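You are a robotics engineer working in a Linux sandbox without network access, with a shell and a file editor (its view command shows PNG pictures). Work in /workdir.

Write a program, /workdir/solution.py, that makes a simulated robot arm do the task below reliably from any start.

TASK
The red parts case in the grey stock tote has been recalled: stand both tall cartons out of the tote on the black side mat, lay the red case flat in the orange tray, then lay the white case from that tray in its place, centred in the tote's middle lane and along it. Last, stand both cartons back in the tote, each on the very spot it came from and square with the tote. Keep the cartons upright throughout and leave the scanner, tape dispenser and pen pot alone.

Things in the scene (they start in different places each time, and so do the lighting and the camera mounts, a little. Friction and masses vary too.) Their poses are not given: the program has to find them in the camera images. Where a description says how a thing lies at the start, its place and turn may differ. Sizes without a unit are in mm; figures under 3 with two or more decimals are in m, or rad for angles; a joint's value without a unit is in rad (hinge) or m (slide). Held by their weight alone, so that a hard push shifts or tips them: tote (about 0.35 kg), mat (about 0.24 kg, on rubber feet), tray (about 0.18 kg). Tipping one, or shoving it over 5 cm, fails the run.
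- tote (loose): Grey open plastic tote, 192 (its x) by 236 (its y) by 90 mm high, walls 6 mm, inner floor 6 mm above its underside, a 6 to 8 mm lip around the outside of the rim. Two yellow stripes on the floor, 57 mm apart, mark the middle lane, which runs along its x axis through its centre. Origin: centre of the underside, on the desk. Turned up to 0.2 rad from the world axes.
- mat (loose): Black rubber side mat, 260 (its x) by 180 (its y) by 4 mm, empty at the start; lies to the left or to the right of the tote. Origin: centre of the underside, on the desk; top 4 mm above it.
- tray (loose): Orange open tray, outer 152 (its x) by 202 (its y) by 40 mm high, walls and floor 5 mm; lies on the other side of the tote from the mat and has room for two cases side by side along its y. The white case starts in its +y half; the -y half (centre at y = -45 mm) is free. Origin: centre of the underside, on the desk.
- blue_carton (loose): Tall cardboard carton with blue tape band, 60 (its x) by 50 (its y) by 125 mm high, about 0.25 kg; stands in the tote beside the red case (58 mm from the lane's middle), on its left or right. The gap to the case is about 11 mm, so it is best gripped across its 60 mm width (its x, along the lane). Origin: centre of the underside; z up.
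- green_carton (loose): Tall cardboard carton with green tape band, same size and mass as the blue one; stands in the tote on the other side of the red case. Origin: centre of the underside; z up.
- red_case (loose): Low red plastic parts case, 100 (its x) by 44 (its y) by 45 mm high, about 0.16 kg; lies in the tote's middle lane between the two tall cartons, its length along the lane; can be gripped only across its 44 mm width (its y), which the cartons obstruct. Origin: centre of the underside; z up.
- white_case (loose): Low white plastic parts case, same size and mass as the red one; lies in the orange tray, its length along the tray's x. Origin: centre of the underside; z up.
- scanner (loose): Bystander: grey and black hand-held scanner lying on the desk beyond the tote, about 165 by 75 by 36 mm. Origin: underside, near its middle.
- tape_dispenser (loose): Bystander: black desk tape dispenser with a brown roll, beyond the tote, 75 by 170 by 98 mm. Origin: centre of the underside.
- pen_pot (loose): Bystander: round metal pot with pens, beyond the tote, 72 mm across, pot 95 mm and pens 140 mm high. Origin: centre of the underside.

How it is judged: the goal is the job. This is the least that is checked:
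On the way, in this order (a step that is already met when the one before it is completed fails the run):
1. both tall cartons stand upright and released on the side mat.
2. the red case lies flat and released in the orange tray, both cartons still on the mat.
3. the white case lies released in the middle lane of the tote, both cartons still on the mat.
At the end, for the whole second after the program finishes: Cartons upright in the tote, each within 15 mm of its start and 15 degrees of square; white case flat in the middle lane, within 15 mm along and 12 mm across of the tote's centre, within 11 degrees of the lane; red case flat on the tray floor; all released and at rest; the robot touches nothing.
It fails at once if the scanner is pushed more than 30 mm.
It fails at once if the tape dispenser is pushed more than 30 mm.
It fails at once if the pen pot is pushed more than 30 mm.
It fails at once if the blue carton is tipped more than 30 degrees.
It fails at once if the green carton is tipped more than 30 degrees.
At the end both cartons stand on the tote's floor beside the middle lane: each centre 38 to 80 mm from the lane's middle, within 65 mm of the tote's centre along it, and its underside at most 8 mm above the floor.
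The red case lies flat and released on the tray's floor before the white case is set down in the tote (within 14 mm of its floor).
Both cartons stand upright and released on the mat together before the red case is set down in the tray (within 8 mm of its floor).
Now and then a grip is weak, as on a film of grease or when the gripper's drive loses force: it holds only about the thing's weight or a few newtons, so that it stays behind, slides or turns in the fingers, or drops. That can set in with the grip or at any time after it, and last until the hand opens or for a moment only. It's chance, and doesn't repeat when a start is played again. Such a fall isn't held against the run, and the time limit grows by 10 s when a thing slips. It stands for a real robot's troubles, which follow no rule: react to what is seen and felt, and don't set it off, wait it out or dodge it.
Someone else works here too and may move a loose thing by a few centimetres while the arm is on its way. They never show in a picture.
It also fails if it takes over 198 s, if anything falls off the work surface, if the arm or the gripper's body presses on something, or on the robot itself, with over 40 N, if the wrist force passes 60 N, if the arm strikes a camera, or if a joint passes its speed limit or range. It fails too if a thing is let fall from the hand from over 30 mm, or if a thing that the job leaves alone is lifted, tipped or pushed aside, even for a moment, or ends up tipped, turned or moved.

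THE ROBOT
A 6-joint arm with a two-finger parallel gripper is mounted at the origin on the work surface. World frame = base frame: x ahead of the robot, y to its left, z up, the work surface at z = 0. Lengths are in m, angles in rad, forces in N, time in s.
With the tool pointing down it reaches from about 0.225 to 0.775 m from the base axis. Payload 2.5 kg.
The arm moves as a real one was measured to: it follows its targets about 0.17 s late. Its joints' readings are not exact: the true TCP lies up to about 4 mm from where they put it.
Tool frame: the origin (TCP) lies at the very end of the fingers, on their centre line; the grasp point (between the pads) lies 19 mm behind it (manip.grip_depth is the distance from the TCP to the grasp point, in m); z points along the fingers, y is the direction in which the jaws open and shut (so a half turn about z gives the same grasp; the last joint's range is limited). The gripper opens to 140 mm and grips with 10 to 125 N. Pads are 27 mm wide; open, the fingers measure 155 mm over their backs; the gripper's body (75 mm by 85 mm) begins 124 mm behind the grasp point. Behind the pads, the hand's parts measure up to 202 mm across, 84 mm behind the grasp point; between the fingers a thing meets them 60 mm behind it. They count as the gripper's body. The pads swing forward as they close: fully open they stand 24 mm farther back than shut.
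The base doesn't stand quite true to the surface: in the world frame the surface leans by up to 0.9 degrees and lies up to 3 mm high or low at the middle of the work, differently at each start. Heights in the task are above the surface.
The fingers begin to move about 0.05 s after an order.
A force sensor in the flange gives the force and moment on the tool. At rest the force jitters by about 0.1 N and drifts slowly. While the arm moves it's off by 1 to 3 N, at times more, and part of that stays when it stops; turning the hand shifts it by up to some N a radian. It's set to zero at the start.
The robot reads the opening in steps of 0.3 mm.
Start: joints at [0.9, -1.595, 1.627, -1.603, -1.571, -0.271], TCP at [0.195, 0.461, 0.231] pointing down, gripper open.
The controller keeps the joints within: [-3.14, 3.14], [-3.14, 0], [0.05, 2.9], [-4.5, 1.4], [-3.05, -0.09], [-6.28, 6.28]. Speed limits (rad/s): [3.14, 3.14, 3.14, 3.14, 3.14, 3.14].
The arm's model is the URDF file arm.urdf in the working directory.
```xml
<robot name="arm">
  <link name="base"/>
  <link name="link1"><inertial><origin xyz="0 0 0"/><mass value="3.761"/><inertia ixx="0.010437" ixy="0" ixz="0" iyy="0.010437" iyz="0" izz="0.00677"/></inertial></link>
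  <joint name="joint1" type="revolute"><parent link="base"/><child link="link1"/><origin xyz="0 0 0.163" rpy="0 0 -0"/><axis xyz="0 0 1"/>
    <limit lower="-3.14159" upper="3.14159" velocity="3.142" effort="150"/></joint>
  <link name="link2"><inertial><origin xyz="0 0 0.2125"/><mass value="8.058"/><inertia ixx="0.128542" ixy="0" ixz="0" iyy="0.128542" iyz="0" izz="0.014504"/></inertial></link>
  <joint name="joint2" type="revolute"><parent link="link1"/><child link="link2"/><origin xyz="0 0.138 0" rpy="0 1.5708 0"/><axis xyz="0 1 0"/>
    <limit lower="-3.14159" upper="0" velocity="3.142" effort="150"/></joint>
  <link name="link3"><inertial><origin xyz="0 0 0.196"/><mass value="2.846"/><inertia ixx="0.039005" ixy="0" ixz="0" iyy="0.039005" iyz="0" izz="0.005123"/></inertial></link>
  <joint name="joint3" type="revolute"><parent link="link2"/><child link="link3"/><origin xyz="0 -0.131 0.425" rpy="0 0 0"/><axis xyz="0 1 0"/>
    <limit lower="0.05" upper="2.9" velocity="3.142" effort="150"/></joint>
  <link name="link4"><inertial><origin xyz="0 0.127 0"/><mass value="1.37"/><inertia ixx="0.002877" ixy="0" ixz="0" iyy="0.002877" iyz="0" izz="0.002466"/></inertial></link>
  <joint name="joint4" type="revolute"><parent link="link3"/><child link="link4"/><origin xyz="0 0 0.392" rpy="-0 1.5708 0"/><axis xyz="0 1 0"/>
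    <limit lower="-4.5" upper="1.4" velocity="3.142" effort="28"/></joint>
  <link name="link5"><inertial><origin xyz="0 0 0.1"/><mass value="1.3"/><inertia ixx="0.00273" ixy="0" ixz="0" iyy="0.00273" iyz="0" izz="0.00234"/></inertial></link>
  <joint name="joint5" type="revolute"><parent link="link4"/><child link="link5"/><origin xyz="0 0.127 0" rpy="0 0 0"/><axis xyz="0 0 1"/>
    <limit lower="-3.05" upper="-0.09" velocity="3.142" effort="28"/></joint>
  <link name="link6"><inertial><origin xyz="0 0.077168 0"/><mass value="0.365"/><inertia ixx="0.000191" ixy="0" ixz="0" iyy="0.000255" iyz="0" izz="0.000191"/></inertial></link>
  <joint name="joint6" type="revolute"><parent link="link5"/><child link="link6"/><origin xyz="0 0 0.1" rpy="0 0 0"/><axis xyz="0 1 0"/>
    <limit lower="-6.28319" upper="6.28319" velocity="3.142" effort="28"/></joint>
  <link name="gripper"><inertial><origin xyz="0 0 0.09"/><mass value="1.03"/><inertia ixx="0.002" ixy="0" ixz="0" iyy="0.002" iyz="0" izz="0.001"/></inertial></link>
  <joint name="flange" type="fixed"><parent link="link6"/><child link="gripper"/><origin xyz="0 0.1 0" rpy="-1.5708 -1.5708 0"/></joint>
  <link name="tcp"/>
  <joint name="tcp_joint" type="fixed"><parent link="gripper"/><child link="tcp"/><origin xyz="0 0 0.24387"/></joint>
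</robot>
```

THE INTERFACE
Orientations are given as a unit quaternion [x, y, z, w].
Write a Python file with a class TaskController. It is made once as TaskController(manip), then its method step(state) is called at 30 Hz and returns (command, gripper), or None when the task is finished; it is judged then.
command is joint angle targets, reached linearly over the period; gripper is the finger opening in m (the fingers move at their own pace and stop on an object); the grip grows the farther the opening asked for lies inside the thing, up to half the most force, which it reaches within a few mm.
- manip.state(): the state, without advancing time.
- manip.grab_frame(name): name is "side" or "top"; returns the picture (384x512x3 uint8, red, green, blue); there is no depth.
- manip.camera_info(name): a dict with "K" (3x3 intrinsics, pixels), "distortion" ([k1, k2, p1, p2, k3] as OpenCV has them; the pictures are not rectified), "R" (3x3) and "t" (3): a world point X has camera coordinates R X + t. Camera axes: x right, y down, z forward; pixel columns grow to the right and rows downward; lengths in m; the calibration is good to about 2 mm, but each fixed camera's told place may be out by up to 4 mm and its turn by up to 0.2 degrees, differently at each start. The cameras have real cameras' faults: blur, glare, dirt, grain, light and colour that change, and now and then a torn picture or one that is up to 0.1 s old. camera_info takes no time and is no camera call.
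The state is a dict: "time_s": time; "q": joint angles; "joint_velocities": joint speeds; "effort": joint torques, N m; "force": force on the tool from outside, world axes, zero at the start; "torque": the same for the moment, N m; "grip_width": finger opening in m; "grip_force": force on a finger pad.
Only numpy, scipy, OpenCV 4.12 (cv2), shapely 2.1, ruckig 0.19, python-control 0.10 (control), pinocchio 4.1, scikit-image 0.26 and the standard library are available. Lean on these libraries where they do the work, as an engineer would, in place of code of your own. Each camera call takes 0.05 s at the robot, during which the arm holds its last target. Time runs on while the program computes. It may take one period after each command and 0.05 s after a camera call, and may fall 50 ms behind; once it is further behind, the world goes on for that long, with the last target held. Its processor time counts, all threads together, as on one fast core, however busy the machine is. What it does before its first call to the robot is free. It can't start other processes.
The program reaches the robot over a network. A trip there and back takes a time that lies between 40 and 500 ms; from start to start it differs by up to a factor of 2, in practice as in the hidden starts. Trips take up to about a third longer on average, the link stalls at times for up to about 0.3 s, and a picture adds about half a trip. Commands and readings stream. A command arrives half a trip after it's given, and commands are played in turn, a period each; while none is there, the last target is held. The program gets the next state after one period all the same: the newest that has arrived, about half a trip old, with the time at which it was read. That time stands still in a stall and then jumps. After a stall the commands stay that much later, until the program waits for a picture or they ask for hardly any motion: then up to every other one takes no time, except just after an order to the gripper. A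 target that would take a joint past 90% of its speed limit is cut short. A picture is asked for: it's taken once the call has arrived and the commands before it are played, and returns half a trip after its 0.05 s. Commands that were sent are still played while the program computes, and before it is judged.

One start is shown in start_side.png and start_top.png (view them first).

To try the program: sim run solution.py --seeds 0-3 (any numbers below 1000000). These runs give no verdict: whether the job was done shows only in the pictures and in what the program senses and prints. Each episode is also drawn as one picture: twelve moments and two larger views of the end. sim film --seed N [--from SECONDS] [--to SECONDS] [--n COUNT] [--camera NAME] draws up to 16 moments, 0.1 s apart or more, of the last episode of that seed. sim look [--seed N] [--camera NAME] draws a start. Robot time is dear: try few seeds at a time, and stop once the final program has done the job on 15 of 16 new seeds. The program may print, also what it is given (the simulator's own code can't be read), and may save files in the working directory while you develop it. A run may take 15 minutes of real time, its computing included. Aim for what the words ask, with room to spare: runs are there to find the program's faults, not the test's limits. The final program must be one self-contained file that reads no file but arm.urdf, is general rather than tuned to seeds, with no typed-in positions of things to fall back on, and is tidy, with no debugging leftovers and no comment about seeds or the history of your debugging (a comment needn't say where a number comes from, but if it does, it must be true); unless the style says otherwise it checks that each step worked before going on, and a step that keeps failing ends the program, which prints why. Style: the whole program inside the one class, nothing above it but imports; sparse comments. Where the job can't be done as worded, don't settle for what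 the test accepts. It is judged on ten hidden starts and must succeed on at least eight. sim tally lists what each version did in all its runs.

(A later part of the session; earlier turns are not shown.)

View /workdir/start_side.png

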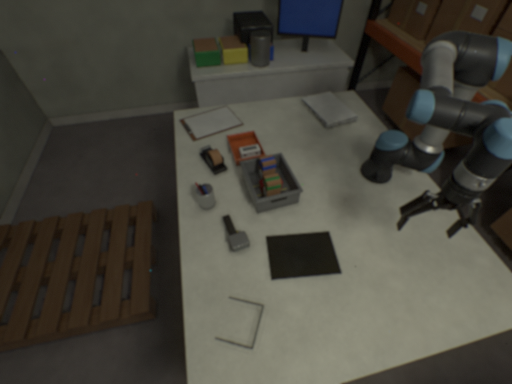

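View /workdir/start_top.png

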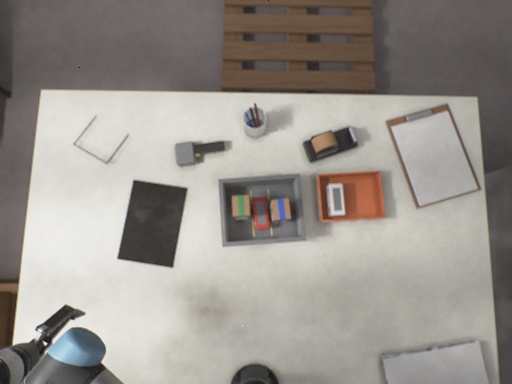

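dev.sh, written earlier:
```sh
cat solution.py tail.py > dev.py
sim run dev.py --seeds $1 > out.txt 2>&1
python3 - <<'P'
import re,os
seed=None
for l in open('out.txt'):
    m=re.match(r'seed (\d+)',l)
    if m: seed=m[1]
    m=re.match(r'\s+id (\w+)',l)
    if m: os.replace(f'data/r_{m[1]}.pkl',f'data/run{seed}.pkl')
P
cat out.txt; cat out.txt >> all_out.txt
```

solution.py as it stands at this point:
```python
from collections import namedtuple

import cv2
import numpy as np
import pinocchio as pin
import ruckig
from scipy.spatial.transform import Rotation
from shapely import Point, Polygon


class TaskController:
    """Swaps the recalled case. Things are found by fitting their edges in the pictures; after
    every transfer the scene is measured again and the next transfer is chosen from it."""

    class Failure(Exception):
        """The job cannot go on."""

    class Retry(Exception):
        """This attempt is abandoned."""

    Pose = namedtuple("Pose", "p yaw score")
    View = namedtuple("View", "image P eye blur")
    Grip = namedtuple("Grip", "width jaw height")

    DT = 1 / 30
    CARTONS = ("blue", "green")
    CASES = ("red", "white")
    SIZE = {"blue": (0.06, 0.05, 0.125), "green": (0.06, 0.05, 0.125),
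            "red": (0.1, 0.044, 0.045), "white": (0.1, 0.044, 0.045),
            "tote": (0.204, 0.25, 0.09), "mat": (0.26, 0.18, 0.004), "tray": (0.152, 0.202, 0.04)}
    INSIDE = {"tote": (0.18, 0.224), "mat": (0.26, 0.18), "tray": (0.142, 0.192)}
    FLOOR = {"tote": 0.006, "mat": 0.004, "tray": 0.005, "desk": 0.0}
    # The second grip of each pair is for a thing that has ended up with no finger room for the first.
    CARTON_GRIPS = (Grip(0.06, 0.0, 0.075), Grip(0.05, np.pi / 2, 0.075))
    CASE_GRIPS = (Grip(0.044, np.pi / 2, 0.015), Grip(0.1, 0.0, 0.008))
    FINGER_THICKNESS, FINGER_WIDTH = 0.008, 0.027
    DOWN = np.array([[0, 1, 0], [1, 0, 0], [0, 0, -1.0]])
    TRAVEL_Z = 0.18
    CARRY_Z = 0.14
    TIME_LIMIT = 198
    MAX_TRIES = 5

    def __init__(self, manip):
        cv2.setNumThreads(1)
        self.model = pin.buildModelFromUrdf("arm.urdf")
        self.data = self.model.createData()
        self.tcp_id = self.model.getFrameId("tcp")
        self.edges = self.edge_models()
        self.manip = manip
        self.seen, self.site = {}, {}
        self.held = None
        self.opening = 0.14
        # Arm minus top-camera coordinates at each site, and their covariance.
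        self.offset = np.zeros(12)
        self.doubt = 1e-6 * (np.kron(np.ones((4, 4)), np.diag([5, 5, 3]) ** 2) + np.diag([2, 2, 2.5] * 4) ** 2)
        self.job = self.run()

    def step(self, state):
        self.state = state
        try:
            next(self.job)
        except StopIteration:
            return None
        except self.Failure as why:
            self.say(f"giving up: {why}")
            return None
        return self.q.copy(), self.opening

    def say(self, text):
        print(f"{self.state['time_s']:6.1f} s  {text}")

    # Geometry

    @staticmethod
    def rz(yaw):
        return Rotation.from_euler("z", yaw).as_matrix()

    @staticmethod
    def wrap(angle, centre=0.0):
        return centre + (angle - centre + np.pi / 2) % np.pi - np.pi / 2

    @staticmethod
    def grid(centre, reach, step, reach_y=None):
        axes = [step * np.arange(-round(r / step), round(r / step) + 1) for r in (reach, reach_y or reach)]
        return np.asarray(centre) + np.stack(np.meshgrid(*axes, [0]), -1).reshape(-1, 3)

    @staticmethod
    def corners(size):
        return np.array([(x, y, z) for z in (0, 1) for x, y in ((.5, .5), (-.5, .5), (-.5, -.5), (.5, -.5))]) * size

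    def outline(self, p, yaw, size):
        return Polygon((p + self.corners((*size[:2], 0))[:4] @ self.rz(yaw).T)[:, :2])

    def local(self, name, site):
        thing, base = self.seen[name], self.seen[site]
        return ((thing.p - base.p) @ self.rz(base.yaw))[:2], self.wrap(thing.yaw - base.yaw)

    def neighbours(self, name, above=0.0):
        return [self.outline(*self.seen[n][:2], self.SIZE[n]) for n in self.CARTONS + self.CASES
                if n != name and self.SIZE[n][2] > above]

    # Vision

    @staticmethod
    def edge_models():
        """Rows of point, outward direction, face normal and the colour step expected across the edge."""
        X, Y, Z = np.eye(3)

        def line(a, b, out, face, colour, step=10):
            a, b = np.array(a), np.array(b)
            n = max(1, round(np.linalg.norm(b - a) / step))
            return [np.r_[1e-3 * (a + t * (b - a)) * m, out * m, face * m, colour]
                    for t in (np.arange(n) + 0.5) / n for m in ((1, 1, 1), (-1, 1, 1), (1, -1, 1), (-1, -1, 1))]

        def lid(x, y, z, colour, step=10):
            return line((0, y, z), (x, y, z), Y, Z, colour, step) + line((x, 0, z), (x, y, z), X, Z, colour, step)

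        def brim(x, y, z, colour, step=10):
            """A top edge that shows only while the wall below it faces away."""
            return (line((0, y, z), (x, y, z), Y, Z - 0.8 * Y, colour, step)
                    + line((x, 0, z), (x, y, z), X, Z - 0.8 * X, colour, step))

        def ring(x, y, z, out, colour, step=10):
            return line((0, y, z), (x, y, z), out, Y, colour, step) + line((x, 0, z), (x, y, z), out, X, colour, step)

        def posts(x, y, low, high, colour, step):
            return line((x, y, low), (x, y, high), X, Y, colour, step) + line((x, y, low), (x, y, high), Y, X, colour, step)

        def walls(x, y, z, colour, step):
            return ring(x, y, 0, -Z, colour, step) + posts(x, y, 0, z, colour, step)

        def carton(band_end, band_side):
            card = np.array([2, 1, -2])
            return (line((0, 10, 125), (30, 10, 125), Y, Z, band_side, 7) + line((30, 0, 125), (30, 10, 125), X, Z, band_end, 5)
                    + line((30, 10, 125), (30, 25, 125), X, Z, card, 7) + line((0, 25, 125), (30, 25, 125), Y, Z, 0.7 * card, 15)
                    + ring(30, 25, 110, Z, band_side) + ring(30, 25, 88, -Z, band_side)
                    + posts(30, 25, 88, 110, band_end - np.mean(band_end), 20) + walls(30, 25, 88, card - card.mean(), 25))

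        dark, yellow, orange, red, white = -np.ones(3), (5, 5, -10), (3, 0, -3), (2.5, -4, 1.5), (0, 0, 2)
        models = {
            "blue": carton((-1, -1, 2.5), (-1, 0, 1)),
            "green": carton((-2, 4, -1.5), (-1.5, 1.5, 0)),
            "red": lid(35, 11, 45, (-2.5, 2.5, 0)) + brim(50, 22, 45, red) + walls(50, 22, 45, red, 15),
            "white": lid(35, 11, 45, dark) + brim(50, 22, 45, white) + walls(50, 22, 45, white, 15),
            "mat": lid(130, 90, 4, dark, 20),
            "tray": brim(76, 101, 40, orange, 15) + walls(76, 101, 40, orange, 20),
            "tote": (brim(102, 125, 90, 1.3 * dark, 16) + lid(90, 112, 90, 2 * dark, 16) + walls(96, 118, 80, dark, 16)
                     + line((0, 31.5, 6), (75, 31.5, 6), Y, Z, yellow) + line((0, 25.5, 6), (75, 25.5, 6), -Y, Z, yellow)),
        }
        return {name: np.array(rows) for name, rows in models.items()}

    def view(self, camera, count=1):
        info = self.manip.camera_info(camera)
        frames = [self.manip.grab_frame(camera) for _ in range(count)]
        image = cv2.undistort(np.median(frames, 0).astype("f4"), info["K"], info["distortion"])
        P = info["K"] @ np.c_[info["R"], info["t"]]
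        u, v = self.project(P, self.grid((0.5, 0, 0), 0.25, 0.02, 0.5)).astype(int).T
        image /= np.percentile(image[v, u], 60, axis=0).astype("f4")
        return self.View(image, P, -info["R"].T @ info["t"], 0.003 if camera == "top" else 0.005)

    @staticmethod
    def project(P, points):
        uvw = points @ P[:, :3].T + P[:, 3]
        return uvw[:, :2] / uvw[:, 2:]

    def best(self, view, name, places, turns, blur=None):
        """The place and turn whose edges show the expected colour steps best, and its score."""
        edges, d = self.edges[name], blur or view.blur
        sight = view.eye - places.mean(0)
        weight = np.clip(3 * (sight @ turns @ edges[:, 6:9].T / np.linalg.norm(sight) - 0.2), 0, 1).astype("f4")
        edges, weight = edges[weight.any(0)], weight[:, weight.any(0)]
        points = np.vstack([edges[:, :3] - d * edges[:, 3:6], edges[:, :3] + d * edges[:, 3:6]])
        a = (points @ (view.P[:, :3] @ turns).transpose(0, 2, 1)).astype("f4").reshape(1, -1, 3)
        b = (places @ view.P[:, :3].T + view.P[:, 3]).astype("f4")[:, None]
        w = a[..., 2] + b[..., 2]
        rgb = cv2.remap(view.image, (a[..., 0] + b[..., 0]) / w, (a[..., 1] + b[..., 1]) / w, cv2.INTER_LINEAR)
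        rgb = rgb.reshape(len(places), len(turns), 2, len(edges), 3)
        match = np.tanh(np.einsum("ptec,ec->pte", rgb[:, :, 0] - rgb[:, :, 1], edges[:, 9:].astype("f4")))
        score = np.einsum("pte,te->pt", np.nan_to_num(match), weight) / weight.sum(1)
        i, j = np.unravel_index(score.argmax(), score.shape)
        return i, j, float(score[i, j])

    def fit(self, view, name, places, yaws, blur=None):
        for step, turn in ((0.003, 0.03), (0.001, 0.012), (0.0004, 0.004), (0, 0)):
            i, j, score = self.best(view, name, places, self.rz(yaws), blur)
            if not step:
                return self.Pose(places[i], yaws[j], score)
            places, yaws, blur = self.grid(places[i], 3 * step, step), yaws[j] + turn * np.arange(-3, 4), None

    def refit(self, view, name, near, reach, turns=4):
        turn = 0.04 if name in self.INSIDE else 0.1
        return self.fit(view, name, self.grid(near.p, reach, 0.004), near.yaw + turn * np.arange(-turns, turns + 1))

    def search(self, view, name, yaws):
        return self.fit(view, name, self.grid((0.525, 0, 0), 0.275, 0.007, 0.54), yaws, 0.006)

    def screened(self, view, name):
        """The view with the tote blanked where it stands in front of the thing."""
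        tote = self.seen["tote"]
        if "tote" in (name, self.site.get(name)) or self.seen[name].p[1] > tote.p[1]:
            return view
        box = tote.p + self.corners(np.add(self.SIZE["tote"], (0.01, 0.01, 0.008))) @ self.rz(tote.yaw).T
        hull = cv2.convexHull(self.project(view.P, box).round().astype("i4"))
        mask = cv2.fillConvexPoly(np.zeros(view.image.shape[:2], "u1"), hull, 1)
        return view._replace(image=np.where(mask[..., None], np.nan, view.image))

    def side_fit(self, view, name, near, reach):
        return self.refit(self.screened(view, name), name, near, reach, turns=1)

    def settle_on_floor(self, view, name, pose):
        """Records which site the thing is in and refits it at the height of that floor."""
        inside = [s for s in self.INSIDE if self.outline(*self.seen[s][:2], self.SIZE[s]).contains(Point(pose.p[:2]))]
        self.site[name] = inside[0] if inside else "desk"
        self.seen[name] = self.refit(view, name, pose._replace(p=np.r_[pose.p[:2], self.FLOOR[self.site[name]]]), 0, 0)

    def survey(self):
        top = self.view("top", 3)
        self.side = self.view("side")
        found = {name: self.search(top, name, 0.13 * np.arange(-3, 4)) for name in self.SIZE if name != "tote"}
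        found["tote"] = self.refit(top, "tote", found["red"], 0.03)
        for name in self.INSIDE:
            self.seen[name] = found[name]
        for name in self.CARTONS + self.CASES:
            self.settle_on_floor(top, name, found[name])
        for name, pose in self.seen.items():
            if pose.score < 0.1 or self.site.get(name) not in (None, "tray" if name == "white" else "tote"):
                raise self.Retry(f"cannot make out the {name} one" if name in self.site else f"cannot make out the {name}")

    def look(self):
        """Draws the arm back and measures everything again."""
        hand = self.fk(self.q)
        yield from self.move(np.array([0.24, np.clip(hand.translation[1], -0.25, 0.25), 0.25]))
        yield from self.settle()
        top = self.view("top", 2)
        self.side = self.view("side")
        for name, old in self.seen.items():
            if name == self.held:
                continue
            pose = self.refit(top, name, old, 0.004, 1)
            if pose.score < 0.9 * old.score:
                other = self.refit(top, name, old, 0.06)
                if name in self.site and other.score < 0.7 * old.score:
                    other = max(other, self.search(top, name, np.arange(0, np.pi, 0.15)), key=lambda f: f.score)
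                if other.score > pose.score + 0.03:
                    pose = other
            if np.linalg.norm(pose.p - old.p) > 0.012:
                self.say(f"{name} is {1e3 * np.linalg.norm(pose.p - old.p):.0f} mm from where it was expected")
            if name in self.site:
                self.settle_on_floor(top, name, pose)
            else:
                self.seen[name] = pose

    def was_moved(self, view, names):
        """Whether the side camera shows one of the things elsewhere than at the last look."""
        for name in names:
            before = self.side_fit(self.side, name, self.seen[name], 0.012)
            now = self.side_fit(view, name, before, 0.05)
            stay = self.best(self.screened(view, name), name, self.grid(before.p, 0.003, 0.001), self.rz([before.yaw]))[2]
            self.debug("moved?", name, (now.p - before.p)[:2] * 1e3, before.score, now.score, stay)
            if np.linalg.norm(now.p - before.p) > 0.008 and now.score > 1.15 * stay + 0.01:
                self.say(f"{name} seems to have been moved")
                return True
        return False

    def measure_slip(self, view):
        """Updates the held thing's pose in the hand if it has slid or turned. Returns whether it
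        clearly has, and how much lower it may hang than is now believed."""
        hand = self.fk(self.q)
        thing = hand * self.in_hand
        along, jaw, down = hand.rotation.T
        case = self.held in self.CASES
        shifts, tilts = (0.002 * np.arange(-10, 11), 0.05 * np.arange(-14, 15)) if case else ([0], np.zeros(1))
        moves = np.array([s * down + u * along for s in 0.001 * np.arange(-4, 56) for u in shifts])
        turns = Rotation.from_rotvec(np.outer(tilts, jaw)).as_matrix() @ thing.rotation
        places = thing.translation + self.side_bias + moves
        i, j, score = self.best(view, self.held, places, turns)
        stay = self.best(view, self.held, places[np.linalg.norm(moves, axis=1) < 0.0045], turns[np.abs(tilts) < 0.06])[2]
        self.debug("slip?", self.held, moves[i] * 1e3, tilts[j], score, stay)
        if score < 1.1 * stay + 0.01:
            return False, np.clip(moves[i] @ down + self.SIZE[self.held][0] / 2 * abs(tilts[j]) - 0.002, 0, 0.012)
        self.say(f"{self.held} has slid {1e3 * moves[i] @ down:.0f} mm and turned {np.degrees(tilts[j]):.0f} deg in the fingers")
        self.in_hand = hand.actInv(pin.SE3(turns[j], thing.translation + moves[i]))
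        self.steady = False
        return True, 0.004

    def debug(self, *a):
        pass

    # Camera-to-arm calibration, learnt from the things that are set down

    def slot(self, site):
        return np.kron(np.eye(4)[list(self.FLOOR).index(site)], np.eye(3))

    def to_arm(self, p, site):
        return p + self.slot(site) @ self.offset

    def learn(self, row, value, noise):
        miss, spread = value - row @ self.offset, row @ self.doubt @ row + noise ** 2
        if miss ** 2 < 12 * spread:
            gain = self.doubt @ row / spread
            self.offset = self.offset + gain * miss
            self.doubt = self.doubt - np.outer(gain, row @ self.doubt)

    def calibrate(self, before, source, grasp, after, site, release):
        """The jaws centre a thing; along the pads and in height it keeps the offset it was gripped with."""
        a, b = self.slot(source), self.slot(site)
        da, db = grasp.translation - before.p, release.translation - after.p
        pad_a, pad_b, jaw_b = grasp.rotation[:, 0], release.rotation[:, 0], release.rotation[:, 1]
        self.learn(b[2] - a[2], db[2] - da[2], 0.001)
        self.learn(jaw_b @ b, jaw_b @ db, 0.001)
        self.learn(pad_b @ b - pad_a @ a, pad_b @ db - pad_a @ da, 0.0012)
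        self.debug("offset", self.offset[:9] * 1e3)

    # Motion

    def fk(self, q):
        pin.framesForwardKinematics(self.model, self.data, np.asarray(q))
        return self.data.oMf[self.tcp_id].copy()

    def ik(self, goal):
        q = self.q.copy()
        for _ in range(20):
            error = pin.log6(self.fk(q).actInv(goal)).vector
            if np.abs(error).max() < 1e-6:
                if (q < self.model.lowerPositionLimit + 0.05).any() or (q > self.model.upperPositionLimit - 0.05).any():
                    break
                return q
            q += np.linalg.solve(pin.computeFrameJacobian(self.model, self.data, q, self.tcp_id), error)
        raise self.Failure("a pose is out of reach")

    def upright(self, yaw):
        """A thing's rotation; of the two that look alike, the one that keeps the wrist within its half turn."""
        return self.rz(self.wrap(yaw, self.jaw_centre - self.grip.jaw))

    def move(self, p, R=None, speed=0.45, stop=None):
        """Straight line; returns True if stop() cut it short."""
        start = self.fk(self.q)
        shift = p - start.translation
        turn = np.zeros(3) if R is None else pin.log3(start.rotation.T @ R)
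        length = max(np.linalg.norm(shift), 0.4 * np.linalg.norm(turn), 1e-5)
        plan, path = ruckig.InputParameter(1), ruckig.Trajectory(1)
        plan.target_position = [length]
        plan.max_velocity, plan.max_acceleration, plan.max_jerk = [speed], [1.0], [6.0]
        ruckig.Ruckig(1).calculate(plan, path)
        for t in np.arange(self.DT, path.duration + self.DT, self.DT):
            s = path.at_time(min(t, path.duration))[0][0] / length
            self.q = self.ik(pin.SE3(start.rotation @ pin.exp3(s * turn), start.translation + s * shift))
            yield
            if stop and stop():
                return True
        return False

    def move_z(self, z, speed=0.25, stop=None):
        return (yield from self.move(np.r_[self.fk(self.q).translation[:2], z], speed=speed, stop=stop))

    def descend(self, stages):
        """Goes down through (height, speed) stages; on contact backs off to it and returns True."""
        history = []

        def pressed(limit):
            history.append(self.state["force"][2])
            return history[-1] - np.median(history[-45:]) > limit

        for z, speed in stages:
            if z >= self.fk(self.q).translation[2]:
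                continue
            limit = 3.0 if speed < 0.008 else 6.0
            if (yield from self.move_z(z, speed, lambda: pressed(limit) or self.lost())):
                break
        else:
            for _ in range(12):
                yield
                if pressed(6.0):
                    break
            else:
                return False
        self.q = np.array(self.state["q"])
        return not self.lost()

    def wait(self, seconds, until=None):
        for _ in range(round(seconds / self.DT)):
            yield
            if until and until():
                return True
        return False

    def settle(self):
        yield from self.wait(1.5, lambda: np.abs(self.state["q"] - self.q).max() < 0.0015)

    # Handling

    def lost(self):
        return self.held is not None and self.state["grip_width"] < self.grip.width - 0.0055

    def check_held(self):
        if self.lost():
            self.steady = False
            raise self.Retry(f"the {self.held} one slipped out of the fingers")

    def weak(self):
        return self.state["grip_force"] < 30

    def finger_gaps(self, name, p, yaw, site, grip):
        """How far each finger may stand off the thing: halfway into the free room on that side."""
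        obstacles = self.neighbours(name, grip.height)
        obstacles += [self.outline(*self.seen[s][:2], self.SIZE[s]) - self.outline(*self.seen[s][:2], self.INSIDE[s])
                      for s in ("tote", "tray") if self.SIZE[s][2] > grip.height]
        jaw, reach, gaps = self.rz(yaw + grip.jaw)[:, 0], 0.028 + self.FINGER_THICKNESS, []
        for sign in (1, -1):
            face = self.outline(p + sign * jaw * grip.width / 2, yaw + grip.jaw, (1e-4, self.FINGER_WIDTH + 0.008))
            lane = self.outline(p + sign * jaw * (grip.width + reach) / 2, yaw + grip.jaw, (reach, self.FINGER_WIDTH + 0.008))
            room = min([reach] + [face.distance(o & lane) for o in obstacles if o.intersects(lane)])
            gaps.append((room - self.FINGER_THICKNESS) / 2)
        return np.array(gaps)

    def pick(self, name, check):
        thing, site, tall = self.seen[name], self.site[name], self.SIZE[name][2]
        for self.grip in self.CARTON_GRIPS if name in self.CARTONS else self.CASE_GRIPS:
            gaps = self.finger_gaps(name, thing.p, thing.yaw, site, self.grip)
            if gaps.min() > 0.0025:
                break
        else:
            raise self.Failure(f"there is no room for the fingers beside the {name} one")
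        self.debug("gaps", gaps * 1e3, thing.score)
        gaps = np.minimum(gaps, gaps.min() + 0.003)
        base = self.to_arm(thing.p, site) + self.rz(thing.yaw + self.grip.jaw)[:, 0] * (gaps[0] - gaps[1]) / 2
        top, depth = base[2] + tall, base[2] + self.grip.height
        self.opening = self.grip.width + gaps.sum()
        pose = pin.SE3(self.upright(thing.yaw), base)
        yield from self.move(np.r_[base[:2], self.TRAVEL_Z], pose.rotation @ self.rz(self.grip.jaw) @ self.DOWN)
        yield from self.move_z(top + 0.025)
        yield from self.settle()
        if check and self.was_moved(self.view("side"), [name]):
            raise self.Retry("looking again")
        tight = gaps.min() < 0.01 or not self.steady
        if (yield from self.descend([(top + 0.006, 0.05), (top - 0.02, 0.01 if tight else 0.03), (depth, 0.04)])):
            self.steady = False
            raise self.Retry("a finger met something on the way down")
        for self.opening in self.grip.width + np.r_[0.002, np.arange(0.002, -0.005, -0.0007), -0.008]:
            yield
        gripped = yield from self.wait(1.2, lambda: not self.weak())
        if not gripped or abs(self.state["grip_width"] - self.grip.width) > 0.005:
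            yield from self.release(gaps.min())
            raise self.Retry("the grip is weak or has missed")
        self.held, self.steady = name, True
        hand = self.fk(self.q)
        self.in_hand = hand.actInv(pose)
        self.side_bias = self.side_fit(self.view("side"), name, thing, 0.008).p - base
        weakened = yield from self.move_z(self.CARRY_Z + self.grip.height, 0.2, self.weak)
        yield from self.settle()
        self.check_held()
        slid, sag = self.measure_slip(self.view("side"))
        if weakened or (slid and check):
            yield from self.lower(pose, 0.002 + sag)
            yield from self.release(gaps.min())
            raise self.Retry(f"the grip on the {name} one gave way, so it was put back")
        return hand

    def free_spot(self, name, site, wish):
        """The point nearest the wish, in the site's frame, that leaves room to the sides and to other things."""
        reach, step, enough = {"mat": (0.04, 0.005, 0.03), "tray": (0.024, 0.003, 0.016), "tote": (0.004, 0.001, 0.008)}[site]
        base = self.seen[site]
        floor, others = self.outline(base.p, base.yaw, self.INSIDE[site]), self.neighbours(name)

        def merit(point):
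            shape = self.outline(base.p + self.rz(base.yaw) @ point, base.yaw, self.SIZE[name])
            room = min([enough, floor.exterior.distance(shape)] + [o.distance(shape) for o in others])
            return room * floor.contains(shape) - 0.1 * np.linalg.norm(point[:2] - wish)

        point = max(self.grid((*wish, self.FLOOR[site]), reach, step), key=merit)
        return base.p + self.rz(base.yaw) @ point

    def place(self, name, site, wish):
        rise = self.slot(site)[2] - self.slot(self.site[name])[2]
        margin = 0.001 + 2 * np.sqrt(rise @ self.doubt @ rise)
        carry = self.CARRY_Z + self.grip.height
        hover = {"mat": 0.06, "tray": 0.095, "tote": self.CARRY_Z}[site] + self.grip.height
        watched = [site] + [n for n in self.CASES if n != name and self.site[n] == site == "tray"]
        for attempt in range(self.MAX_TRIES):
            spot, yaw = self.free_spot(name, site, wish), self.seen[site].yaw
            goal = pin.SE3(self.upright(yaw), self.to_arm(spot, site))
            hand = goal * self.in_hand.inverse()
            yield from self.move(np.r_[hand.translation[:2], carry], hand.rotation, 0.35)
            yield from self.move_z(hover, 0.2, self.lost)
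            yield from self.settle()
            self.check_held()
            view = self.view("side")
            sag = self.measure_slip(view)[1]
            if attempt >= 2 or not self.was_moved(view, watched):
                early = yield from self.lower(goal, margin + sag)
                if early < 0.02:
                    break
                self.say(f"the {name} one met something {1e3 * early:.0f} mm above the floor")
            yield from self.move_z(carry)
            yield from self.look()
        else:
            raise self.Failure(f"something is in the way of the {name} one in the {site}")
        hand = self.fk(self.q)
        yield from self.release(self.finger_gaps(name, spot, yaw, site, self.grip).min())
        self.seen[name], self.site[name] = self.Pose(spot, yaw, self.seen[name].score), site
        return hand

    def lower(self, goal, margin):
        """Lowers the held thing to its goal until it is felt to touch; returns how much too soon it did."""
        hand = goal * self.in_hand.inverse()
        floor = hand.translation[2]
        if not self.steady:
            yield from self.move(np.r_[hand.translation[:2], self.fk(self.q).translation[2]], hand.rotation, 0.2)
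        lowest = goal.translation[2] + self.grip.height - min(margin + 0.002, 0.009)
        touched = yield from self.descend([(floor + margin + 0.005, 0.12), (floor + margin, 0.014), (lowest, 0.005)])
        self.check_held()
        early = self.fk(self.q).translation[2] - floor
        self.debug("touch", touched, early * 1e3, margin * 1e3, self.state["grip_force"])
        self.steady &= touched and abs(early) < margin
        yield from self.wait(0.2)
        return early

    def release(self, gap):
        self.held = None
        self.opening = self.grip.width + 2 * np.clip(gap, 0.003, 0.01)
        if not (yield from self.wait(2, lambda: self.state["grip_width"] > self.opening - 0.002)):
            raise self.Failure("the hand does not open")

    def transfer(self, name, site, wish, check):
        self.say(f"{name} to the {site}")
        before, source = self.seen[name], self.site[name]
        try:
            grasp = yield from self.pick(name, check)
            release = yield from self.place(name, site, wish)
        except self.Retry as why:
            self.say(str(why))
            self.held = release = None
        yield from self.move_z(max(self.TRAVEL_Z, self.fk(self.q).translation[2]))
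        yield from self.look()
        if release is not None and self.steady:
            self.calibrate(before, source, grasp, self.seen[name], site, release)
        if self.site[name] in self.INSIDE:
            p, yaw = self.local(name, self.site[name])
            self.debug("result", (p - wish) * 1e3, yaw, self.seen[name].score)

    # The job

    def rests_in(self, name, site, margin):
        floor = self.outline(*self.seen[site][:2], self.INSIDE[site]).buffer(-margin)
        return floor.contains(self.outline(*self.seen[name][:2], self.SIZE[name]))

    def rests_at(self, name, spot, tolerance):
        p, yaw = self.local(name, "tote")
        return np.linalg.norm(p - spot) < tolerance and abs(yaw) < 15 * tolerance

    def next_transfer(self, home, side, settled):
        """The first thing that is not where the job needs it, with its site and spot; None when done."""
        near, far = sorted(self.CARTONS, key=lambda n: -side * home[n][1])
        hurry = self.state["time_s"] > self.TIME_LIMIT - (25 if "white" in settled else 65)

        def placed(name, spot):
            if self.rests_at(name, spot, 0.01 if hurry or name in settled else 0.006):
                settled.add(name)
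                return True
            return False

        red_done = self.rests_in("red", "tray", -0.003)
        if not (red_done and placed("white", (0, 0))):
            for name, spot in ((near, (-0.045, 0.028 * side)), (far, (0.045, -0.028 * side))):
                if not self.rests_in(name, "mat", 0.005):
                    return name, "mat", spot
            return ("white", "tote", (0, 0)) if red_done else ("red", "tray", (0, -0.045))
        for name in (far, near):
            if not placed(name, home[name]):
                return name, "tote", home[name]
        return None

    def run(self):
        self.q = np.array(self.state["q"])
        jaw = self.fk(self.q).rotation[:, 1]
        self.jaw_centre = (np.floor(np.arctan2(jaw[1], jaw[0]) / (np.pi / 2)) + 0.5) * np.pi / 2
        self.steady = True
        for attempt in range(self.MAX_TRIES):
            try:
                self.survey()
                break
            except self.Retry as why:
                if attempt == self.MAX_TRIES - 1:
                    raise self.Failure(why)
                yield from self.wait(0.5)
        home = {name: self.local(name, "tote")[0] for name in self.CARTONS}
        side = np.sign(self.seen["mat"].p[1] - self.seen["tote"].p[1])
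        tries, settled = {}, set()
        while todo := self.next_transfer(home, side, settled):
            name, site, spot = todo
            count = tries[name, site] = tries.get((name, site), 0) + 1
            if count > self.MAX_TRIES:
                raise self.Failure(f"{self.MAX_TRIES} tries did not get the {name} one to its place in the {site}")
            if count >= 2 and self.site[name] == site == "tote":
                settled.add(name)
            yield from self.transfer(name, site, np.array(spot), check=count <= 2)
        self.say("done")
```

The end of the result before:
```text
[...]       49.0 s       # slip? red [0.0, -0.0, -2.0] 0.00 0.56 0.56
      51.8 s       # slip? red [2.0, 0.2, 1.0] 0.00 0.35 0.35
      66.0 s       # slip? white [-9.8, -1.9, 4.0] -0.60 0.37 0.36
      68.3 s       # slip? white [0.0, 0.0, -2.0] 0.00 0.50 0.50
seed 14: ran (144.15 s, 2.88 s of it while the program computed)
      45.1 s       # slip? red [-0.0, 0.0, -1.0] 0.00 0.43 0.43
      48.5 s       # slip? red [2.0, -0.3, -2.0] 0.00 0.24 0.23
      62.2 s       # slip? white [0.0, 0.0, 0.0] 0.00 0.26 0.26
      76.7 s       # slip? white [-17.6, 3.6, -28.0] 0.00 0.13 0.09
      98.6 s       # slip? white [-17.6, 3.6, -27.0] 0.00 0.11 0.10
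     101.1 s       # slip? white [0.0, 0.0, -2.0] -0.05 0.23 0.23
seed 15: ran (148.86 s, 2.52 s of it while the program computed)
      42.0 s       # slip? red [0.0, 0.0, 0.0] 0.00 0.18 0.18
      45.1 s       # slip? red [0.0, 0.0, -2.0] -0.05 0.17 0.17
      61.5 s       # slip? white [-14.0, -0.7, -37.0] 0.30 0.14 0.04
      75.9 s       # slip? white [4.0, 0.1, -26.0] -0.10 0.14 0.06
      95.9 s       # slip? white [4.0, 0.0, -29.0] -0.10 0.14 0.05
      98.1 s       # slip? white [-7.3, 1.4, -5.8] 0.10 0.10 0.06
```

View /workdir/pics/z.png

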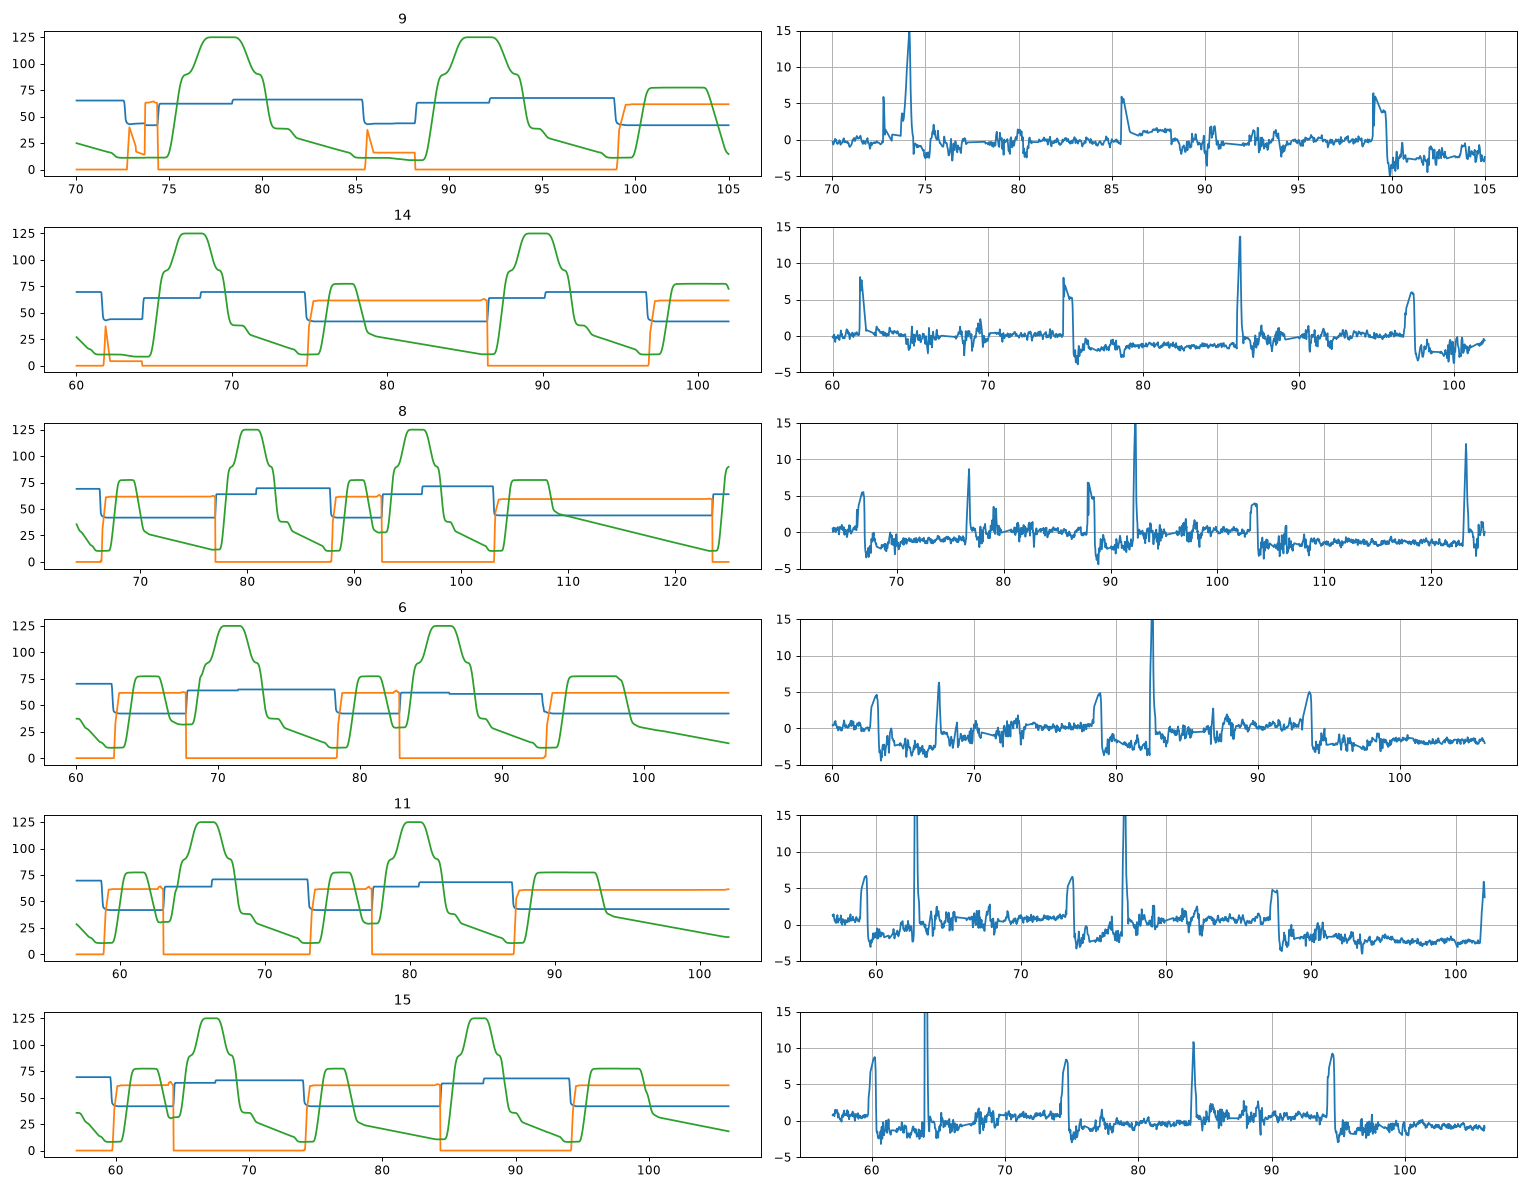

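```bash
cd /workdir; python3 - <<'E'
s=open('solution.py').read()
def R(a,b):
    global s
    assert s.count(a)==1,a
    s=s.replace(a,b)
def B(a,b,new):
    global s
    i=s.index(a); j=s.index(b,i); s=s[:i]+new+s[j:]
R("def best(self, view, name, places, turns, blur=None):","def best(self, view, name, places, turns, blur=None, pivot=0.0):")
R("edges[:, :3] + d * edges[:, 3:6]])","edges[:, :3] + d * edges[:, 3:6]]) - pivot")
R('''            "mat": lid(''','''            "red label": lid(35, 11, 45, (-2.5, 2.5, 0)),
            "white label": lid(35, 11, 45, dark),
            "mat": lid(''')
R('''"red": lid(35, 11, 45, (-2.5, 2.5, 0)) + brim''','''"red": red_label + brim''')
R('''"white": lid(35, 11, 45, dark) + brim''','''"white": white_label + brim''')
R('''"red label": lid(35, 11, 45, (-2.5, 2.5, 0)),''','''"red label": red_label,''')
R('''"white label": lid(35, 11, 45, dark),''','''"white label": white_label,''')
R('''        models = {
''','''        red_label, white_label = lid(35, 11, 45, (-2.5, 2.5, 0)), lid(35, 11, 45, dark)
        models = {
''')
R('''        hand = self.fk(self.q)
        yield from self.move(np.array([0.24, np.clip(hand.translation[1], -0.25, 0.25), 0.25]))
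        yield from self.settle()
        top = self.view("top", 2)
''','''        hand = self.fk(self.q)
        y = np.clip(hand.translation[1], -0.25, 0.25)
        level = self.rz(np.arctan2(hand.rotation[1, 1], hand.rotation[0, 1])) @ self.DOWN
        yield from self.move(np.array([0.28 - 0.16 * abs(y), y, 0.25]), level)
        yield from self.settle()
        self.top = top = self.view("top", 2)
''')
B("    def measure_slip(","    def debug(",'''    def measure_slip(self, view):
        """Whether the held thing has clearly slid or turned in the fingers, and how much lower it may hang.
        A case shows too little of itself to rule a slide out, so its whole range is always allowed for."""
        hand = self.fk(self.q)
        thing = hand * self.in_hand
        case, tall = self.held in self.CASES, self.SIZE[self.held][2]
        overlap = tall - self.grip.height
        pivot = np.array([0, 0, tall - overlap / 2])
        slides, tilts = np.arange(-0.004, overlap, 0.001), 0.05 * np.arange(-14, 15) if case else np.zeros(1)
        places = thing * pivot + self.side_bias - np.outer(slides, (0, 0, 1))
        turns = Rotation.from_rotvec(np.outer(tilts, hand.rotation[:, 1])).as_matrix() @ thing.rotation
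        i, j, score = self.best(view, self.held, places, turns, pivot=pivot)
        stay = self.best(view, self.held, places[slides < 0.0045], turns[np.abs(tilts) < 0.06], pivot=pivot)[2]
        self.debug("slip?", self.held, slides[i] * 1e3, tilts[j], score, stay)
        clear = score > max(0.2, 1.25 * stay)
        if clear:
            self.say(f"{self.held} has slid {1e3 * slides[i]:.0f} mm and turned {np.degrees(tilts[j]):.0f} deg in the fingers")
            self.steady = False
            if abs(tilts[j]) > 0.15:
                self.in_hand = hand.actInv(pin.SE3(turns[j], thing * pivot - turns[j] @ pivot))
        return clear, overlap if case or score < 0.15 else max(0, slides[i])

    def label_up(self, name):
        pose = self.seen[name]
        score = self.best(self.top, f"{name} label", self.grid(pose.p, 0.003, 0.001), self.rz([pose.yaw]))[2]
        self.debug("label", name, score, pose.score)
        return score > 0.3 * pose.score

''')
R('''        self.held = None
        self.opening = 0.14
''','''        self.held, self.steady, self.dropped = None, True, set()
        self.opening = 0.14
''')
R('''        self.steady = True
        for attempt in range(self.MAX_TRIES):
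            try:''','''        for attempt in range(self.MAX_TRIES):
            try:''')
R('''            self.steady = False
            raise self.Retry(f"the {self.held} one slipped''','''            self.dropped.add(self.held)
            raise self.Retry(f"the {self.held} one slipped''')
B("    def pick(","    def free_spot(",'''    def pick(self, name, check):
        thing, site = self.seen[name], self.site[name]
        for self.grip in self.CARTON_GRIPS if name in self.CARTONS else self.CASE_GRIPS:
            gaps = self.finger_gaps(name, thing.p, thing.yaw, site, self.grip)
            if gaps.min() > 0.0025:
                break
        else:
            self.dropped.discard(name)
            raise self.Retry(f"there is no room for the fingers beside the {name} one")
        self.debug("gaps", gaps * 1e3, thing.score)
        gaps = np.minimum(gaps, gaps.min() + 0.003)
        base = self.to_arm(thing.p, site) + self.rz(thing.yaw + self.grip.jaw)[:, 0] * (gaps[0] - gaps[1]) / 2
        pose = pin.SE3(self.upright(thing.yaw), base)
        top = base[2] + self.SIZE[name][2]
        self.opening = self.grip.width + gaps.sum()
        yield from self.move(np.r_[base[:2], self.TRAVEL_Z], pose.rotation @ self.rz(self.grip.jaw) @ self.DOWN)
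        # A thing that fell may be lying on something else, higher than expected.
        above = 0.045 if name in self.dropped else 0.006
        yield from self.move_z(top + above + 0.02)
        yield from self.settle()
        if check and self.was_moved(self.view("side"), [name]):
            raise self.Retry("looking again")
        speed = self.FEEL_SPEED if gaps.min() < 0.01 or name in self.dropped or not self.steady else 0.03
        if (yield from self.descend([(top + above, 0.05), (top - 0.02, speed), (base[2] + self.grip.height, 0.04)])):
            self.steady = False
            raise self.Retry("a finger met something on the way down")
        view = yield from self.close(gaps.min())
        self.held, self.steady = name, name not in self.dropped
        hand = self.fk(self.q)
        self.in_hand = hand.actInv(pose)
        self.side_bias = self.side_fit(view, name, thing, 0.008).p - base
        weakened = yield from self.move_z(self.CARRY_Z + self.grip.height, 0.2, self.weak)
        yield from self.settle()
        self.check_held()
        slid, sag = self.measure_slip(self.view("side"))
        if weakened or (slid and check):
            yield from self.lower(pose, 0.002, sag)
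            yield from self.release(gaps.min())
            raise self.Retry(f"the grip on the {name} one gave way, so it was put back")
        return hand

    def close(self, gap):
        """Closes until the grip is firm; returns the side view of the gripped thing."""
        for _ in range(3):
            for self.opening in self.grip.width + np.r_[0.002, np.arange(0.002, -0.005, -0.0007), -0.008]:
                yield
            yield from self.wait(1.0, lambda: not self.weak())
            view = self.view("side")
            yield
            missed = abs(self.state["grip_width"] - self.grip.width) > 0.005
            if not (missed or self.weak()):
                return view
            self.say("the fingers missed" if missed else "the grip is weak")
            yield from self.release(gap)
            if missed:
                break
        raise self.Retry("no firm grip")

''')
R('''    TIME_LIMIT = 198
''','''    FEEL_SPEED = 0.012
    TOUCH_SPEED = 0.005
    TIME_LIMIT = 198
''')
R("limit = 3.0 if speed < 0.008 else 6.0","limit = 3.0 if speed <= self.TOUCH_SPEED else 5.0 if speed <= self.FEEL_SPEED else 7.0")
R("margin = 0.001 + 2 *","margin = 0.0015 + 2 *")
R('''                early = yield from self.lower(goal, margin + sag)
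                if early < 0.02:
                    break
''','''                early = yield from self.lower(goal, margin, sag)
                if early < max(0.02, sag + 0.003):
                    break
''')
R('''        self.seen[name], self.site[name] = self.Pose(spot, yaw, self.seen[name].score), site
''','''        self.seen[name], self.site[name] = self.Pose(spot, yaw, self.seen[name].score), site
        self.dropped.discard(name)
''')
B("    def lower(","    def release(",'''    def lower(self, goal, margin, sag):
        """Lowers the held thing to its goal until it is felt to touch; returns how much too soon it did."""
        hand = goal * self.in_hand.inverse()
        floor = hand.translation[2]
        yield from self.move(np.r_[hand.translation[:2], self.fk(self.q).translation[2]], hand.rotation, 0.2)
        touched = yield from self.descend([(floor + margin + max(sag, 0.005), 0.12), (floor + margin, self.FEEL_SPEED),
                                           (floor - min(margin + 0.003, 0.009), self.TOUCH_SPEED)])
        self.check_held()
        early = self.fk(self.q).translation[2] - floor
        self.debug("touch", touched, early * 1e3, margin * 1e3, sag * 1e3)
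        self.steady &= touched and abs(early) < margin
        yield from self.wait(0.2)
        return early

''')
R('''        return floor.contains(self.outline(*self.seen[name][:2], self.SIZE[name]))''','''        return name not in self.dropped and floor.contains(self.outline(*self.seen[name][:2], self.SIZE[name]))''')
R('''        return np.linalg.norm(p - spot) < tolerance and''','''        return name not in self.dropped and np.linalg.norm(p - spot) < tolerance and''')
R('''        self.say("done")''','''        for name in self.CASES:
            if not self.label_up(name):
                raise self.Failure(f"the {name} case is in its place but not label up, and this program cannot turn it over")
        self.say("done")''')
open('solution.py','w').write(s)
E
cat > sum.sh <<'E'
grep -vE '#|to the|drawn|printed|  id ' out.txt | sed 's/peaks (.*limit)://'; grep -E "^seed.*s of|result|touch|label" out.txt | awk '/^seed/{printf "\n%s %s ",$1,$2;next} /result/{printf "%s%s%s | ",$5,$6,$7} /touch/{printf "%s/%s/%s ",$6,$7,$8} /label/{printf "L%s/%s ",$6,$7}'
E
bash dev.sh 6,8,11,15,16,17 >/dev/null; bash sum.sh; grep "slip?" out.txt | grep -E "white|red"
```

```text
seed 6: ran (115.66 s, 1.08 s of it while the program computed)
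   {'wrist_N': 17.8, 'joint_speed': 0.5}
     113.5 s  done
seed 8: ran (133.39 s, 1.29 s of it while the program computed)
   {'wrist_N': 17.28, 'joint_speed': 0.49}; upsets: ['mat was moved 16 mm at 12.4 s']
      12.9 s  mat seems to have been moved
      15.4 s  mat is 16 mm from where it was expected
      50.1 s  red has slid 21 mm and turned -3 deg in the fingers
      54.7 s  the grip on the red one gave way, so it was put back
     131.1 s  done
seed 11: ran (110.81 s, 2.08 s of it while the program computed)
   {'wrist_N': 13.1, 'joint_speed': 0.45}
     108.8 s  done
seed 15: ran (118.36 s, 1.73 s of it while the program computed)
   {'wrist_N': 11.79, 'joint_speed': 0.46}
     116.3 s  done
seed 16: ran (121.74 s, 1.27 s of it while the program computed)
   {'wrist_N': 19.02, 'joint_speed': 0.61}; upsets: ['mat was moved 20 mm at 7.6 s']
      13.4 s  mat seems to have been moved
      16.1 s  mat is 18 mm from where it was expected
     119.3 s  done
seed 17: ran (109.59 s, 1.85 s of it while the program computed)
   {'wrist_N': 29.05, 'joint_speed': 0.45}
     107.5 s  done
6 run

seed 6: 3.66/8.57/50.00 [-3.1,-0.6]-0.05 | -0.67/3.42/6.00 [-1.5,1.3]0.02 | -0.82/7.66/30.00 [2.5,-0.9]-0.01 | 0.75/3.40/30.00 [0.5,1.4]0.00 | 1.26/2.88/0.00 [2.6,-0.9]0.00 | -0.30/2.63/0.00 [0.6,1.0]0.01 | L0.68/0.48 L0.63/0.63 
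seed 8: 1.16/8.57/1.00 [-0.4,-2.2]0.01 | -0.31/3.42/2.00 [-0.3,1.2]0.00 | -5.00/2.00/30.00 [-4.3,44.1]-0.03 | 1.14/7.66/30.00 [0.3,1.0]0.00 | 1.06/3.40/30.00 [-0.4,-0.2]0.00 | 0.90/2.88/0.00 [-0.3,-0.8]0.00 | 0.22/2.63/1.00 [-0.6,1.5]-0.01 | L0.69/0.51 L0.62/0.66 
seed 11: -1.97/8.57/50.00 [-6.0,-4.1]0.00 | 0.27/3.42/0.00 [-1.0,1.1]0.00 | 2.13/7.66/30.00 [3.0,2.0]0.00 | 1.52/3.40/30.00 [-0.2,-2.1]0.00 | 0.86/2.88/3.00 [1.5,-1.3]-0.00 | 1.10/2.63/4.00 [-1.2,1.2]-0.03 | L0.58/0.37 L0.62/0.61 
seed 15: 2.72/8.57/50.00 [-3.3,-2.2]0.00 | 1.34/3.42/0.00 [-0.6,0.4]-0.01 | -6.22/7.66/30.00 [4.5,6.6]0.00 | 1.12/3.40/30.00 [0.1,-3.0]0.00 | -0.00/2.88/50.00 [1.8,0.1]0.01 | 1.22/2.63/50.00 [-0.3,0.5]-0.00 | L0.61/0.42 L0.67/0.67 
seed 16: 2.57/8.57/0.00 [-4.5,0.9]-0.01 | 0.44/3.42/0.00 [0.1,-0.6]-0.02 | -1.88/7.66/30.00 [-0.1,-2.0]-0.00 | 1.49/3.40/30.00 [0.6,-0.4]0.00 | 0.70/2.88/3.00 [-3.6,-0.2]0.03 | 0.76/2.63/2.00 [1.6,0.1]-0.01 | L0.69/0.54 L0.63/0.62 
seed 17: 2.13/8.57/2.00 [-5.4,-1.4]-0.01 | 1.73/3.42/2.00 [-1.0,0.6]-0.01 | -5.51/7.66/30.00 [1.3,10.0]-0.01 | 0.65/3.40/30.00 [0.5,-2.4]0.00 | 0.08/2.88/0.00 [-0.0,0.0]0.01 | 1.34/2.63/0.00 [-0.1,1.0]0.01 | L0.65/0.42 L0.65/0.65       48.6 s       # slip? red 1.00 0.00 0.26 0.26
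      51.4 s       # slip? red 2.00 -0.10 0.17 0.16
      68.2 s       # slip? white 29.00 0.05 0.04 0.03
      70.3 s       # slip? white 0.00 0.00 0.29 0.29
      50.1 s       # slip? red 21.00 -0.05 0.29 0.07
      66.9 s       # slip? red -1.00 0.00 0.26 0.26
      70.0 s       # slip? red 1.00 0.00 0.19 0.19
      86.9 s       # slip? white 29.00 -0.25 0.02 -0.00
      89.2 s       # slip? white 4.00 0.00 0.05 0.04
      46.7 s       # slip? red 2.00 0.00 0.30 0.30
      49.7 s       # slip? red 3.00 -0.05 0.13 0.13
      66.1 s       # slip? white 0.00 0.00 0.07 0.07
      68.3 s       # slip? white -4.00 0.15 0.28 0.27
      45.7 s       # slip? red 0.00 0.00 0.18 0.18
      48.7 s       # slip? red 0.00 -0.10 0.16 0.16
      66.3 s       # slip? white 29.00 -0.10 0.09 0.05
      68.5 s       # slip? white 0.00 0.05 0.13 0.13
      52.7 s       # slip? red 1.00 -0.05 0.31 0.31
      55.3 s       # slip? red 1.00 -0.05 0.24 0.24
      73.8 s       # slip? white 0.00 0.00 0.24 0.23
      76.0 s       # slip? white 0.00 -0.05 0.32 0.32
      43.0 s       # slip? red 1.00 0.00 0.46 0.46
      46.0 s       # slip? red 1.00 -0.05 0.27 0.27
      64.8 s       # slip? white 0.00 0.00 0.17 0.17
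      66.9 s       # slip? white 1.00 0.00 0.36 0.36
```

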